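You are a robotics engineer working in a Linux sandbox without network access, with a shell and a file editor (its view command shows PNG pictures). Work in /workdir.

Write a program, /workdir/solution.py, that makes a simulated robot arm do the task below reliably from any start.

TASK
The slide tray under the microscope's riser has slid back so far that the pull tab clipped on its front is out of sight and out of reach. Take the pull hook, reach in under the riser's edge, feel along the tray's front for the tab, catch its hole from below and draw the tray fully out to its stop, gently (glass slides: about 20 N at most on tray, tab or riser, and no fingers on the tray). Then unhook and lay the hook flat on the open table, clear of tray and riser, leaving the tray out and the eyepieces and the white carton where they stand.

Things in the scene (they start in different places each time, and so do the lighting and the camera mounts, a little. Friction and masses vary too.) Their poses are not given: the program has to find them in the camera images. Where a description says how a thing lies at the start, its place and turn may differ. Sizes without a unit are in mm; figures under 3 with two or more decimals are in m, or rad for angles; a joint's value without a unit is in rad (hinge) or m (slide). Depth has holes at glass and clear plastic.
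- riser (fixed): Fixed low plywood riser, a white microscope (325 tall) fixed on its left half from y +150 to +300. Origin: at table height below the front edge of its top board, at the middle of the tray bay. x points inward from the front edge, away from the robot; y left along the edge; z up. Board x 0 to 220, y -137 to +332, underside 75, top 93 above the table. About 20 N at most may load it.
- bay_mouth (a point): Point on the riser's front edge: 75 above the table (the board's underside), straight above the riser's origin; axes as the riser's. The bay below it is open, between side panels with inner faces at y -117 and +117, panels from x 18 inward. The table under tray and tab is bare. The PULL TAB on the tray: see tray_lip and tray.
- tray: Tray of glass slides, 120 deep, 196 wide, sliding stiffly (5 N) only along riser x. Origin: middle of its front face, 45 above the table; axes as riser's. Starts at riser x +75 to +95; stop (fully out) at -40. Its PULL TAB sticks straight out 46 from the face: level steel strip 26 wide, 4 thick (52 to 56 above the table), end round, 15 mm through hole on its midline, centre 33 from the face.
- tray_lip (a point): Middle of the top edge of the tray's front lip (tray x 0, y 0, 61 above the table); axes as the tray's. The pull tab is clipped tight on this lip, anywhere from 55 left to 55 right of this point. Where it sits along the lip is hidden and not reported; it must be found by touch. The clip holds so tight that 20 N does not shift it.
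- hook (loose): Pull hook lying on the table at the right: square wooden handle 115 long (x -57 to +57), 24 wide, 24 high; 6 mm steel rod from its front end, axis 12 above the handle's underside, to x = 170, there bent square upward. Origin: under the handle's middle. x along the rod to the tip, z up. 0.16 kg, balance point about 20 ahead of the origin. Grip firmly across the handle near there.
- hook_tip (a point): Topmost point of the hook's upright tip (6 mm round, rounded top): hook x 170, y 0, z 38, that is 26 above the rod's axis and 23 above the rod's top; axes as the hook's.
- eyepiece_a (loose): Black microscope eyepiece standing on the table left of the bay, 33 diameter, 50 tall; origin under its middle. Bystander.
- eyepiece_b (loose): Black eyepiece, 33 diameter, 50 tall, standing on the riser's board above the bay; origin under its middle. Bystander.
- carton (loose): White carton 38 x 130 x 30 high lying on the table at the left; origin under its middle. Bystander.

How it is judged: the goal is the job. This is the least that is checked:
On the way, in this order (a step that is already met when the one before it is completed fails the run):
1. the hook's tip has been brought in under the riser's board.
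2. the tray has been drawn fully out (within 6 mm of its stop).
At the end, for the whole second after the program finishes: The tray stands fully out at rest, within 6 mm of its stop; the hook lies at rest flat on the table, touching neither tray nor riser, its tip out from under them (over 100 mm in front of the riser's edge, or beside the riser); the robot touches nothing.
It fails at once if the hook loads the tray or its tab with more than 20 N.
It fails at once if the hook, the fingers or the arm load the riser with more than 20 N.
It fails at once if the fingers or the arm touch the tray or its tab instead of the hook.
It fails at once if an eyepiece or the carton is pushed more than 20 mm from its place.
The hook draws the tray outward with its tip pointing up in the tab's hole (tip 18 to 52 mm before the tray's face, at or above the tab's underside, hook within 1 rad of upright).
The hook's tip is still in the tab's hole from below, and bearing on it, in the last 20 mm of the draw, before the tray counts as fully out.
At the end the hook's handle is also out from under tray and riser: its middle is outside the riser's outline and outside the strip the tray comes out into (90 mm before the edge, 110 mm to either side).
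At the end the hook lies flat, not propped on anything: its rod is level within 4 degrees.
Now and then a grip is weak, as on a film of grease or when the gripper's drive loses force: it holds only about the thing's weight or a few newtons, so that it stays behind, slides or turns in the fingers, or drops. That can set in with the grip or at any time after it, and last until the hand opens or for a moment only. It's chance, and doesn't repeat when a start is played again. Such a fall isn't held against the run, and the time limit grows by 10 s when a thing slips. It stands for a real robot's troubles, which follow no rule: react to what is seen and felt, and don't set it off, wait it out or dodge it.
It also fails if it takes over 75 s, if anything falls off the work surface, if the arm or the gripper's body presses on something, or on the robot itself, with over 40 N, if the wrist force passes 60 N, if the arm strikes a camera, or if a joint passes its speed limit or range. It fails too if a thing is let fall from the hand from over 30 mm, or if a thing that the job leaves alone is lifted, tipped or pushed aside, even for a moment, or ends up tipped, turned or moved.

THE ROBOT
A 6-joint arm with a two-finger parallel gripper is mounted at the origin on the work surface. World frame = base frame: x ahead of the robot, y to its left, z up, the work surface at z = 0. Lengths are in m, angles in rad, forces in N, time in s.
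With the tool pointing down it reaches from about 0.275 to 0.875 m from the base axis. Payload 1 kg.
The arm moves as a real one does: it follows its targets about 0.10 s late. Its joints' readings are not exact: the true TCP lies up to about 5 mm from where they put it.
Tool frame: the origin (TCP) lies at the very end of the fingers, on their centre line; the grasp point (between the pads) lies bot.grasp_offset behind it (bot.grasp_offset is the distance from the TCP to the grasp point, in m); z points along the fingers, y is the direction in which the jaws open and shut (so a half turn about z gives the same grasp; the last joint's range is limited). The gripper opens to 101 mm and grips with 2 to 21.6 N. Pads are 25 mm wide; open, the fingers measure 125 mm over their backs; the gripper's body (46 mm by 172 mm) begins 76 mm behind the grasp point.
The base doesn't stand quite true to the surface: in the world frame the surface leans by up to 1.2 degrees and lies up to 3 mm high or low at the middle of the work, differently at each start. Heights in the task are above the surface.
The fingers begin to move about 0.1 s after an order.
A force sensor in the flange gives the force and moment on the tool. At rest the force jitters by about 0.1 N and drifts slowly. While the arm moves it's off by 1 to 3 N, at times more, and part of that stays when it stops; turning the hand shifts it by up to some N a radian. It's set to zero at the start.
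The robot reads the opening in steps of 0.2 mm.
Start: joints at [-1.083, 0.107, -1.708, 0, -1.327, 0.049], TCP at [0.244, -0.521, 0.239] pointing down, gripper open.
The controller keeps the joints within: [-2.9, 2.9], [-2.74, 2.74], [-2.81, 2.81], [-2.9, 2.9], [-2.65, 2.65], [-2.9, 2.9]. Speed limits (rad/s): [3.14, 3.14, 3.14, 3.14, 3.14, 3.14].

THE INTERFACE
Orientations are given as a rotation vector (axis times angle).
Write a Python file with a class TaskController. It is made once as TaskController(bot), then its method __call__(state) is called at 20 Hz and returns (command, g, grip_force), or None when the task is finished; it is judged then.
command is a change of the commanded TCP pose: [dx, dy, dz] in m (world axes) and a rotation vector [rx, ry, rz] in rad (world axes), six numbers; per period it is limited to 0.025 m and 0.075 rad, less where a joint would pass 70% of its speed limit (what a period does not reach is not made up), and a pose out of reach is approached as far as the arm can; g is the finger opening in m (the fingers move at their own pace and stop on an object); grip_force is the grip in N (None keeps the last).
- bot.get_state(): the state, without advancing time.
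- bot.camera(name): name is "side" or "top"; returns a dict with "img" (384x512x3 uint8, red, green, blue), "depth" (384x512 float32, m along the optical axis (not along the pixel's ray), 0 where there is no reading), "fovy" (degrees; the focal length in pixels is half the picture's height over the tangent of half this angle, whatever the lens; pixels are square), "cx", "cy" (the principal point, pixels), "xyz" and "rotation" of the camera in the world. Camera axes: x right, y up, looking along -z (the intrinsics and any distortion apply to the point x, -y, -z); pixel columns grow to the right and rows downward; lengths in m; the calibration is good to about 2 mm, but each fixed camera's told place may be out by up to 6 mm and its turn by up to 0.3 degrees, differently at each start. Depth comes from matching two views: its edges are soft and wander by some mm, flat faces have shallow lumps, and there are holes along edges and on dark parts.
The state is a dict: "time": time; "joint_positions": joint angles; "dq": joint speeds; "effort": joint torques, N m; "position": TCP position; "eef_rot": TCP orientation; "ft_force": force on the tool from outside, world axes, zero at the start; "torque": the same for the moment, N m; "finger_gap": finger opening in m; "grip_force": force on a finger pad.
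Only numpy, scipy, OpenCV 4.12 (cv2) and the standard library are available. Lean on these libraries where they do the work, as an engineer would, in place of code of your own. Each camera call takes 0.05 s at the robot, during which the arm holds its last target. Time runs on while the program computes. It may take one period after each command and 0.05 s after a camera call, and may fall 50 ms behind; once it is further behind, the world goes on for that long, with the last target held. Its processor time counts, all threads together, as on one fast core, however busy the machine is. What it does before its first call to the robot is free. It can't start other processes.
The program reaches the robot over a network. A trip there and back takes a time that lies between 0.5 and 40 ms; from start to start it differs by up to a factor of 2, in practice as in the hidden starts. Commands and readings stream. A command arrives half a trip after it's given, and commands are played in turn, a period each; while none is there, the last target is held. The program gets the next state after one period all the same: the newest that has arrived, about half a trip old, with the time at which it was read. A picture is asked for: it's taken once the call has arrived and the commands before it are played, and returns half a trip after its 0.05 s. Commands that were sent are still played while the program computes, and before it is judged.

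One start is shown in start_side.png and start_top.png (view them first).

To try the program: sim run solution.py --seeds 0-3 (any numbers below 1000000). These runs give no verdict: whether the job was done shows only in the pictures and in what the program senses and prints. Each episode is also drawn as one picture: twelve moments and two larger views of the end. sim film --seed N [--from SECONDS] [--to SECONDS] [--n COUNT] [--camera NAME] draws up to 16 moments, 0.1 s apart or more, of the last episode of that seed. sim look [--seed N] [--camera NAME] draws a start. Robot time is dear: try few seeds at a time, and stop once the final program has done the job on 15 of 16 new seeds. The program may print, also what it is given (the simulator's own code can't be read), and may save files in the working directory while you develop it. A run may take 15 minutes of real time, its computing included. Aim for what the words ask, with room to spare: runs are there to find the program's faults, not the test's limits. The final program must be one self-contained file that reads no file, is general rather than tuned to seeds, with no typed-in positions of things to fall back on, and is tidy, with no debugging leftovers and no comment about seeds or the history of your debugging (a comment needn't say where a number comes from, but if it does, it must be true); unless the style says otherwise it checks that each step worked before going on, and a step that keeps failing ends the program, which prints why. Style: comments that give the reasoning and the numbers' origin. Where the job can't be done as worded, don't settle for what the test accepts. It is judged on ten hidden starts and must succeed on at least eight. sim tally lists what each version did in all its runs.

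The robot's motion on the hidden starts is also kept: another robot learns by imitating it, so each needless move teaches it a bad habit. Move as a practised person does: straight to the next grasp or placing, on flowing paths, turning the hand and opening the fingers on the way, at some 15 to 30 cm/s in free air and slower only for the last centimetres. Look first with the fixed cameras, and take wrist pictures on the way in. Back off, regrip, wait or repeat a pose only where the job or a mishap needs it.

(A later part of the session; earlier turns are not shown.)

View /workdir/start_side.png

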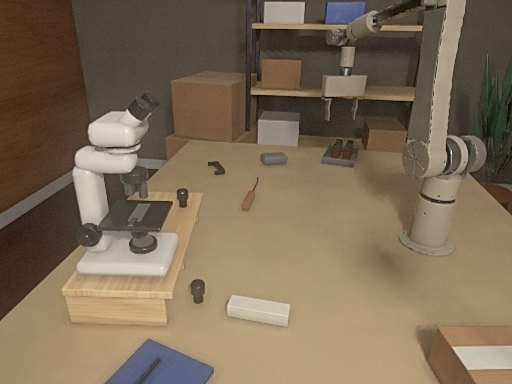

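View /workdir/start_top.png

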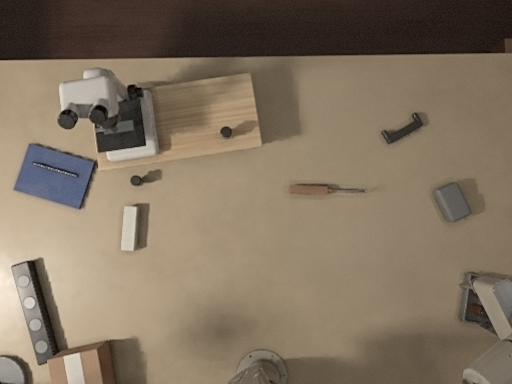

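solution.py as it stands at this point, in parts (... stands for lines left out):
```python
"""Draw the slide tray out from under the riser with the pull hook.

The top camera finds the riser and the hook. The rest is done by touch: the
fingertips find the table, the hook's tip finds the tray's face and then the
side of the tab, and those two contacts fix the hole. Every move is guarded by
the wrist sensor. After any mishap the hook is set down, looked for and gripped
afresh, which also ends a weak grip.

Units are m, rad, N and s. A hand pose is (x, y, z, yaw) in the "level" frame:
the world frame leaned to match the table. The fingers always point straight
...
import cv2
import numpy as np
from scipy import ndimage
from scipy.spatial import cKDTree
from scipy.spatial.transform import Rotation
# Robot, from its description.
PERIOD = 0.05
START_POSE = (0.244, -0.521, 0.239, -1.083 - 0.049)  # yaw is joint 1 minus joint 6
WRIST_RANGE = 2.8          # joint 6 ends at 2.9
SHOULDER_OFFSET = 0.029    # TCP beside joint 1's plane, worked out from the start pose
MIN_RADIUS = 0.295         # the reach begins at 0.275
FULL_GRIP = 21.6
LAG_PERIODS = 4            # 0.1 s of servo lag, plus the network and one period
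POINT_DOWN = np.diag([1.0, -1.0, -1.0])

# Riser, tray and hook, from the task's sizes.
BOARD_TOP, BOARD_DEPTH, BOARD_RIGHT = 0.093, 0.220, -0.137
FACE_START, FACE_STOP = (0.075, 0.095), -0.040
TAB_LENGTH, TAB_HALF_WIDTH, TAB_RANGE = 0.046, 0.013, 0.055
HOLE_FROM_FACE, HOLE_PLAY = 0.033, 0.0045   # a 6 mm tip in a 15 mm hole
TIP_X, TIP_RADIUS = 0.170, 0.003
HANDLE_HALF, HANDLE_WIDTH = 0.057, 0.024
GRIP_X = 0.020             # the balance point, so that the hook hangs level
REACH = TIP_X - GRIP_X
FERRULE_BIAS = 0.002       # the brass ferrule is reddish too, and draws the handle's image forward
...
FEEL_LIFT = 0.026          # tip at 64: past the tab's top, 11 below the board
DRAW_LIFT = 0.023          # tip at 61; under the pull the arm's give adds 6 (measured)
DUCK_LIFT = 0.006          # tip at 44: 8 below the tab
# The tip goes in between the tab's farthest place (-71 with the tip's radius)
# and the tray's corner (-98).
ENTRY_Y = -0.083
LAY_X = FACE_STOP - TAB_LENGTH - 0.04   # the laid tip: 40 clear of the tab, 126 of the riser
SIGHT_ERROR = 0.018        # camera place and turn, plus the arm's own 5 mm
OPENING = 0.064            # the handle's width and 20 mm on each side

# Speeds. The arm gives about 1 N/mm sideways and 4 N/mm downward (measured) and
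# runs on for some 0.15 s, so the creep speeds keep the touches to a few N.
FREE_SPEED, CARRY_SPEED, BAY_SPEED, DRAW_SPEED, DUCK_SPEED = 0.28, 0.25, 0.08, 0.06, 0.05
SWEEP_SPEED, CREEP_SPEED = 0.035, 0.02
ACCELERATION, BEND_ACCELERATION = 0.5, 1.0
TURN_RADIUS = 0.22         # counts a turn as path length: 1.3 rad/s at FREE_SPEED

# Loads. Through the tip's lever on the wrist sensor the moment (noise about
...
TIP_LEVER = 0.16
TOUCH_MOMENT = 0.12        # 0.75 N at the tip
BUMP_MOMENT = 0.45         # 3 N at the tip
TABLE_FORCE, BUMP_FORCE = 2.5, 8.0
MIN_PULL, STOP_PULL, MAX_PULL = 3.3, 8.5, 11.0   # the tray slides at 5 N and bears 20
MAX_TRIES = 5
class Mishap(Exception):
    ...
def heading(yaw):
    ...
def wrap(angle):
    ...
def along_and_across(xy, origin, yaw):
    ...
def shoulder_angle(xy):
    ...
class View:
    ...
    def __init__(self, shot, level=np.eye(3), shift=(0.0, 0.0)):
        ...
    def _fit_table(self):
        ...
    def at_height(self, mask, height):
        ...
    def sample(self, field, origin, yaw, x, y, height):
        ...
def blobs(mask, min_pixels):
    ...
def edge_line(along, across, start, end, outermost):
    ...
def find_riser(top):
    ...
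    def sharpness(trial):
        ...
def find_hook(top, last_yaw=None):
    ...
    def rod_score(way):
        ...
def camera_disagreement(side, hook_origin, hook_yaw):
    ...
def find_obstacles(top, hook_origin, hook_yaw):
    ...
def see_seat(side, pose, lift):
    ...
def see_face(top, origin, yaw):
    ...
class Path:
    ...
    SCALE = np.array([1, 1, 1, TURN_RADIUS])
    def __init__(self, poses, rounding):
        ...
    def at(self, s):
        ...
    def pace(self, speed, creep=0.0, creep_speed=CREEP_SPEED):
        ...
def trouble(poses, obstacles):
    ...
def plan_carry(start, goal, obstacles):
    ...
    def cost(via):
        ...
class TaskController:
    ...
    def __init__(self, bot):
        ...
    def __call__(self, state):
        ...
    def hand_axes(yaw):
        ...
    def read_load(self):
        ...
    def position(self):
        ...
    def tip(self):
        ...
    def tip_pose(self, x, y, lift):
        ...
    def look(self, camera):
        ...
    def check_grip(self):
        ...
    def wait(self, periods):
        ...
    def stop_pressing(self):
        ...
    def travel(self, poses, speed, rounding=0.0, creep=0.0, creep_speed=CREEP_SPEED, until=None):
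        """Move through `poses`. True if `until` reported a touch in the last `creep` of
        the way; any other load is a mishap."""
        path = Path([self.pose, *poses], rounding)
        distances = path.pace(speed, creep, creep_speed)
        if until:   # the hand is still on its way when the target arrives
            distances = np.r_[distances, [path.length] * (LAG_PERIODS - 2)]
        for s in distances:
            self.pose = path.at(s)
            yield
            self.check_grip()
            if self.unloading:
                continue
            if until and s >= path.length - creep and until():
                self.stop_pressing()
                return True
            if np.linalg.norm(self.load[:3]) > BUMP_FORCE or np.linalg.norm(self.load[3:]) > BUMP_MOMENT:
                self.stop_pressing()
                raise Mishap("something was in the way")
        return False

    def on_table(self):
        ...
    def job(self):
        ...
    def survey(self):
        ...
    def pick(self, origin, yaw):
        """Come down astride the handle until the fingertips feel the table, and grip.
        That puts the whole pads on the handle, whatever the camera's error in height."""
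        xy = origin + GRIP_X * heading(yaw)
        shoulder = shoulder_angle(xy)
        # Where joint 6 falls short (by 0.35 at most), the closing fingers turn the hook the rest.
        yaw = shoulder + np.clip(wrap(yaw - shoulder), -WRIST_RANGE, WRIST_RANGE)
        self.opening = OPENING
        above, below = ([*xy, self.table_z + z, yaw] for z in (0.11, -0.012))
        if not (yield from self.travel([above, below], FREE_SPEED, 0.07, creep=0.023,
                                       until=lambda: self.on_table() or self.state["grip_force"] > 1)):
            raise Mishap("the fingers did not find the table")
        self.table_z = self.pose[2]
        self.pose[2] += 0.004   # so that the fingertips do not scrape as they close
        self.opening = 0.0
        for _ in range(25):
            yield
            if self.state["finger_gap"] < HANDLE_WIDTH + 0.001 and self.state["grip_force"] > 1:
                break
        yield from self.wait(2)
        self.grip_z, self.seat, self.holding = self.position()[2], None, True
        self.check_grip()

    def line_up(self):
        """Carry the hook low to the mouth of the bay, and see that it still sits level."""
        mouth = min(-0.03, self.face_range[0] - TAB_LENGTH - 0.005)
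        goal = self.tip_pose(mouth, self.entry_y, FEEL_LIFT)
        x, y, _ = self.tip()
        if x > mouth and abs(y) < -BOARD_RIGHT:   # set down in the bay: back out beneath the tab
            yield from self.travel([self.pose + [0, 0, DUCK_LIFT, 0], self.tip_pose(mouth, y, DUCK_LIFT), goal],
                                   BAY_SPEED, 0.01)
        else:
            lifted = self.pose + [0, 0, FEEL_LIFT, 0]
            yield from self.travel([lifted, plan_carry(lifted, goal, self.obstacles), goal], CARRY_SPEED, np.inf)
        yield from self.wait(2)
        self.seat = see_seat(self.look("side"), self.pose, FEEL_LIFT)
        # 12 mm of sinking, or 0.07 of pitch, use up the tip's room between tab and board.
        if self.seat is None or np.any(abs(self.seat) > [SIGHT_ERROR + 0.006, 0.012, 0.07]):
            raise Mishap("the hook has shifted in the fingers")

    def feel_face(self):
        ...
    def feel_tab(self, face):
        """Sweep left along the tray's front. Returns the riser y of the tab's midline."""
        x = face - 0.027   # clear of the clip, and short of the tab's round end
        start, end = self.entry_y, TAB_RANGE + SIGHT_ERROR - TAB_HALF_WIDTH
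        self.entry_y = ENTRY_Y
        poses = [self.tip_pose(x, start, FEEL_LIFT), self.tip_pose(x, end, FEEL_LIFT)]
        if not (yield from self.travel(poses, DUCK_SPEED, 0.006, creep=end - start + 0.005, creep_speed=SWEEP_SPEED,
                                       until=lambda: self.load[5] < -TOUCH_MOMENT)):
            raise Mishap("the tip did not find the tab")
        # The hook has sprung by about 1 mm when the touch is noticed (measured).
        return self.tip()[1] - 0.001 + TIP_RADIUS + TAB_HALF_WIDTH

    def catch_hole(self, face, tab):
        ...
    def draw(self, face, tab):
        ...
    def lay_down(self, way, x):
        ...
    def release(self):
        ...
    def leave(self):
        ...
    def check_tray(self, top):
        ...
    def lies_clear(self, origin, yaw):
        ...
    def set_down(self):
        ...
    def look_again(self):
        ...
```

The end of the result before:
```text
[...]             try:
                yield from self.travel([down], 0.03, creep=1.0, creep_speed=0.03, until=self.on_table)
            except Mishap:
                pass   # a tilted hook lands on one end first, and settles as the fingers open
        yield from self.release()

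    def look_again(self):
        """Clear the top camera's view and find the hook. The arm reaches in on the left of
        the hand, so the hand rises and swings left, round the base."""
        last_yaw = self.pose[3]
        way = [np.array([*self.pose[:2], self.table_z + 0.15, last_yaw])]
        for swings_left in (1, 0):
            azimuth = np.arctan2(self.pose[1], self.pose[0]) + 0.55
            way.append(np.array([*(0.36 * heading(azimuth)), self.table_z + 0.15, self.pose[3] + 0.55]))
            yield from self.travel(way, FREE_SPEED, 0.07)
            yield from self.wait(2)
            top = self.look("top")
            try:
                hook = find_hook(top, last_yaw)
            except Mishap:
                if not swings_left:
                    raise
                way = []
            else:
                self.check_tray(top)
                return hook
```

```bash
cd /workdir; python3 - <<'E'
s=open('solution.py').read()
def rep(a,b):
    global s
    assert a in s,a
    s=s.replace(a,b)
rep("LAG_PERIODS = 4            # 0.1 s of servo lag, plus the network and one period","LAG_PERIODS = 2            # the arm follows 0.1 s late")
rep("* (LAG_PERIODS - 2)]","* LAG_PERIODS]")
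rep("self.wait(2)","self.wait(LAG_PERIODS)")
rep("""4 N/mm downward (measured) and
# runs on for some 0.15 s, so the creep speeds keep the touches to a few N.""","""3 N/mm downward (measured) and
# runs on for some 0.15 s, so the creep speeds keep the tip's touches near 3 N and
# those on the table near 10 N.""")
rep("# The hook has sprung by about 1 mm when the touch is noticed (measured).","# 1 mm is allowed for the hook's spring before the touch is noticed.")
rep("""The top camera finds the riser and the hook. The rest is done by touch: the
fingertips""","""The fixed cameras find the riser and the hook. The rest is done by touch: the
fingertips""")
open('solution.py','w').write(s)
E
sim run solution.py --seeds 200-207 | grep -v drawn; ls -t pics | head -8
```

```text
seed 200: ran (21.58 s, 0.07 s of it while the program computed)
  peaks (forces smoothed over 0.04 s; joint_speed as a share of its limit): {'wrist_N': 10.73, 'joint_speed': 0.18}
  printed:
    The tray is out and the hook lies on the table.
seed 201: ran (21.47 s, 0.07 s of it while the program computed)
  peaks (forces smoothed over 0.04 s; joint_speed as a share of its limit): {'wrist_N': 10.32, 'joint_speed': 0.21}
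  printed:
    The tray is out and the hook lies on the table.
seed 202: ran (21.74 s, 0.09 s of it while the program computed)
  peaks (forces smoothed over 0.04 s; joint_speed as a share of its limit): {'wrist_N': 10.43, 'joint_speed': 0.19}
  printed:
    The tray is out and the hook lies on the table.
seed 203: ran (25.41 s, 0.08 s of it while the program computed)
  peaks (forces smoothed over 0.04 s; joint_speed as a share of its limit): {'wrist_N': 10.9, 'joint_speed': 0.39}
  printed:
    The tray is out and the hook lies on the table.
seed 204: ran (22.44 s, 0.06 s of it while the program computed)
  peaks (forces smoothed over 0.04 s; joint_speed as a share of its limit): {'wrist_N': 10.76, 'joint_speed': 0.33}
  printed:
    The tray is out and the hook lies on the table.
seed 205: ran (20.75 s, 0.07 s of it while the program computed)
  peaks (forces smoothed over 0.04 s; joint_speed as a share of its limit): {'wrist_N': 10.16, 'joint_speed': 0.21}
  printed:
    The tray is out and the hook lies on the table.
seed 206: ran (20.57 s, 0.07 s of it while the program computed)
  peaks (forces smoothed over 0.04 s; joint_speed as a share of its limit): {'wrist_N': 9.97, 'joint_speed': 0.17}
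  printed:
    The tray is out and the hook lies on the table.
seed 207: ran (22.9 s, 0.09 s of it while the program computed)
  peaks (forces smoothed over 0.04 s; joint_speed as a share of its limit): {'wrist_N': 10.04, 'joint_speed': 0.35}
  printed:
    The tray is out and the hook lies on the table.
8 run
film_62_207.png
film_62_206.png
film_62_205.png
film_62_204.png
film_62_203.png
film_62_202.png
film_62_201.png
film_62_200.png
```

```bash
cd /workdir; sim run solution.py --seeds 208-215 | grep -v drawn; python3 - <<'E'
import cv2,glob,numpy as np
for k,r in enumerate((range(200,208),range(208,216))):
    ims=[cv2.resize(cv2.imread(glob.glob('pics/film_*_%d.png'%s)[0])[675:],None,fx=.8,fy=.8) for s in r]
    cv2.imwrite('pics/end%d.png'%k,np.vstack([np.hstack(ims[i:i+2]) for i in range(0,8,2)]))
E
```

View /workdir/pics/end0.png

View /workdir/pics/end1.png

```text
seed 208: ran (24.18 s, 0.07 s of it while the program computed)
  peaks (forces smoothed over 0.04 s; joint_speed as a share of its limit): {'wrist_N': 10.87, 'joint_speed': 0.38}
  printed:
    The tray is out and the hook lies on the table.
seed 209: ran (42.23 s, 0.07 s of it while the program computed)
  peaks (forces smoothed over 0.04 s; joint_speed as a share of its limit): {'wrist_N': 11.1, 'joint_speed': 0.37}
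  printed:
    At 21.6 s: the tray's stop was not felt; setting the hook down to start afresh.
    The tray is out and the hook lies on the table.
seed 210: ran (22.39 s, 0.08 s of it while the program computed)
  peaks (forces smoothed over 0.04 s; joint_speed as a share of its limit): {'wrist_N': 10.58, 'joint_speed': 0.2}
  printed:
    The tray is out and the hook lies on the table.
seed 211: ran (25.42 s, 0.08 s of it while the program computed)
  peaks (forces smoothed over 0.04 s; joint_speed as a share of its limit): {'wrist_N': 10.07, 'joint_speed': 0.37}
  printed:
    The tray is out and the hook lies on the table.
seed 212: ran (22.7 s, 0.07 s of it while the program computed)
  peaks (forces smoothed over 0.04 s; joint_speed as a share of its limit): {'wrist_N': 9.77, 'joint_speed': 0.37}
  printed:
    The tray is out and the hook lies on the table.
seed 213: ran (23.17 s, 0.06 s of it while the program computed)
  peaks (forces smoothed over 0.04 s; joint_speed as a share of its limit): {'wrist_N': 10.38, 'joint_speed': 0.26}
  printed:
    The tray is out and the hook lies on the table.
seed 214: ran (25.12 s, 0.06 s of it while the program computed)
  peaks (forces smoothed over 0.04 s; joint_speed as a share of its limit): {'wrist_N': 9.98, 'joint_speed': 0.39}
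  printed:
    The tray is out and the hook lies on the table.
seed 215: ran (20.59 s, 0.08 s of it while the program computed)
  peaks (forces smoothed over 0.04 s; joint_speed as a share of its limit): {'wrist_N': 9.56, 'joint_speed': 0.2}
  printed:
    The tray is out and the hook lies on the table.
8 run
```

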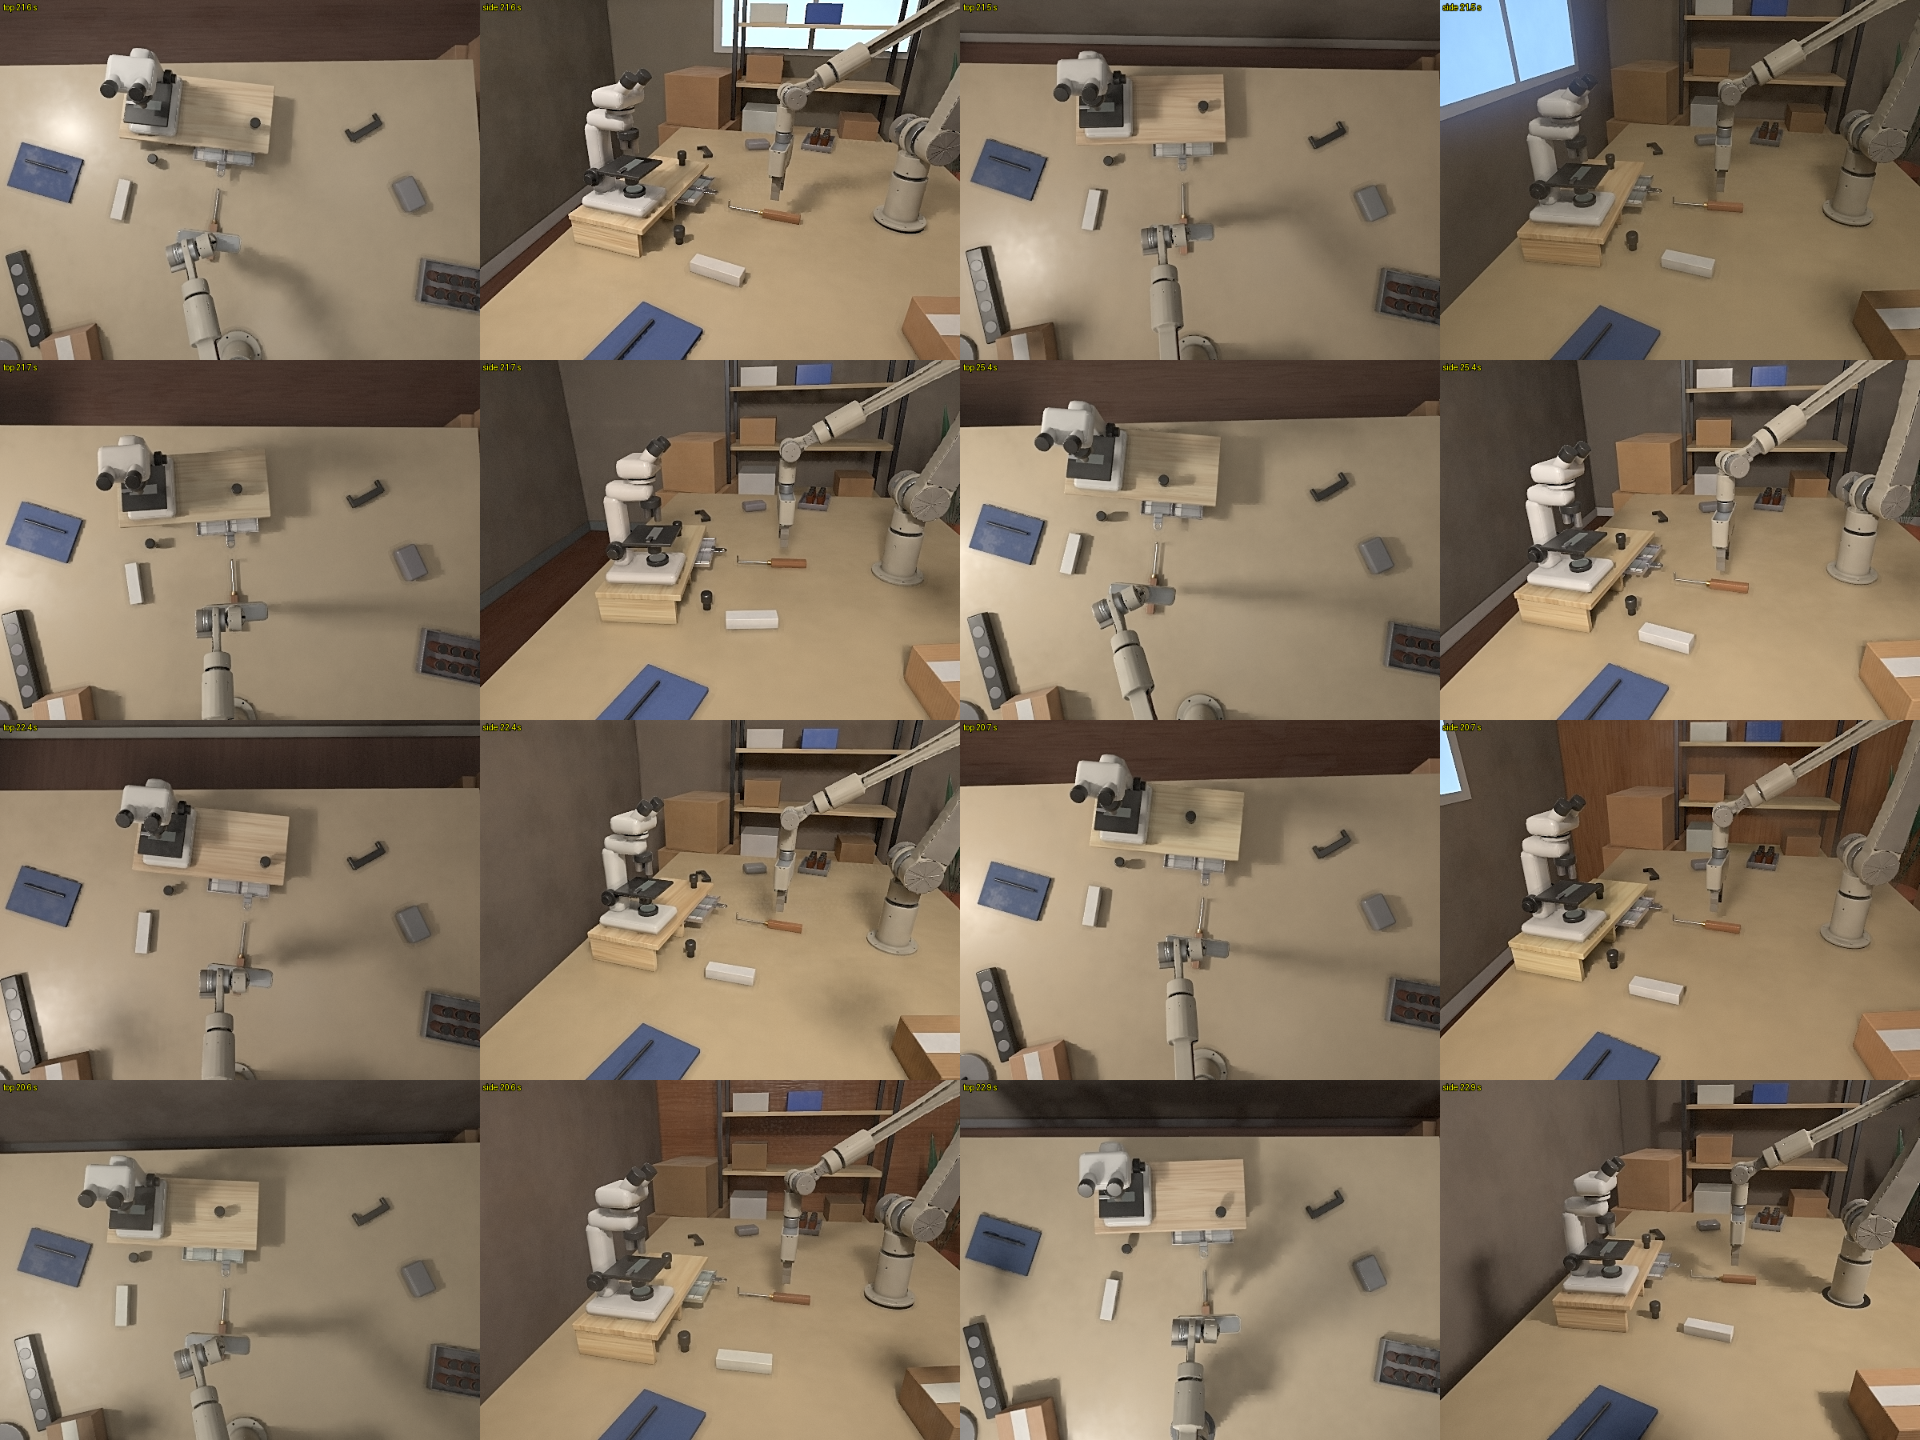

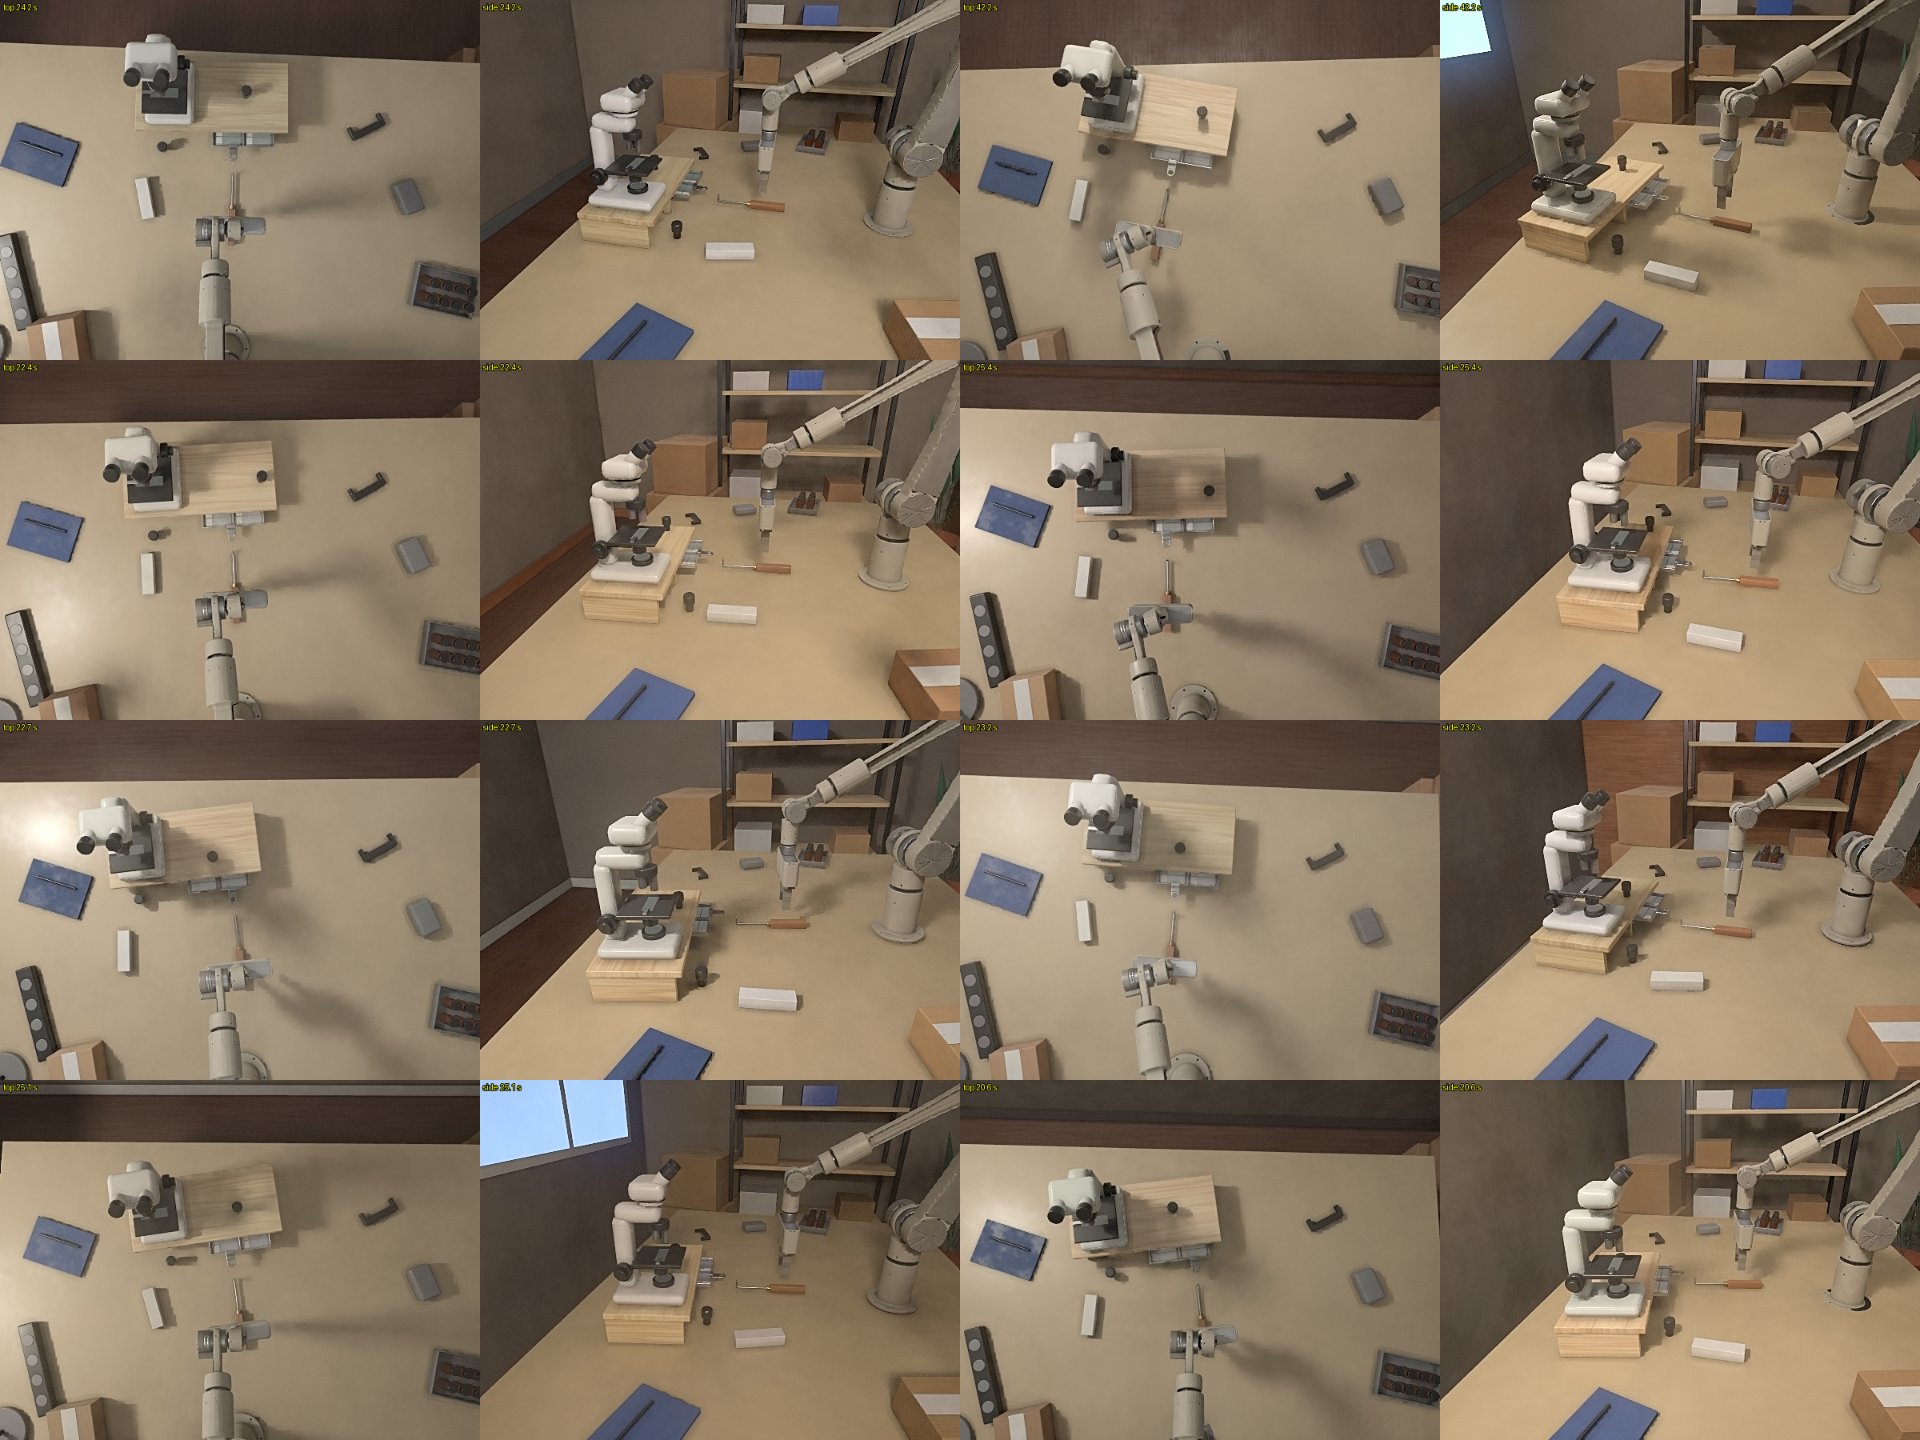

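```bash
cd /workdir; sim film --seed 209 --from 15 --to 23 --n 12 --camera side; sim tally | tail -8
```

```text
picture: /workdir/pics/part_1_209.png
version 5, i1.py: 1 runs, on seeds 5; peak wrist force 10 N, highest fall 2 mm, largest shift of a thing to be left alone 0 mm
version 6, i2.py: 1 runs, on seeds 6; peak wrist force 10 N, highest fall 0 mm, largest shift of a thing to be left alone 0 mm
version 7, i3.py: 1 runs, on seeds 8; peak wrist force 12 N, highest fall 6 mm, largest shift of a thing to be left alone 0 mm
version 8, i4.py: 1 runs, on seeds 9; peak wrist force 10 N, highest fall 14 mm, largest shift of a thing to be left alone 0 mm
version 9, dev.py: 8 runs, on seeds 40-47; peak wrist force 11 N, highest fall 0 mm, largest shift of a thing to be left alone 0 mm
version 10, i5.py: 3 runs, on seeds 48-50; peak wrist force 7 N, highest fall 0 mm, largest shift of a thing to be left alone 0 mm
version 11, cap3.py: 24 runs, on seeds 100-123; peak wrist force 1 N, highest fall 0 mm, largest shift of a thing to be left alone 0 mm
version 12, solution.py as it stands: 16 runs, on seeds 200-215; peak wrist force 11 N, highest fall 0 mm, largest shift of a thing to be left alone 0 mm
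```

View /workdir/pics/part_1_209.png

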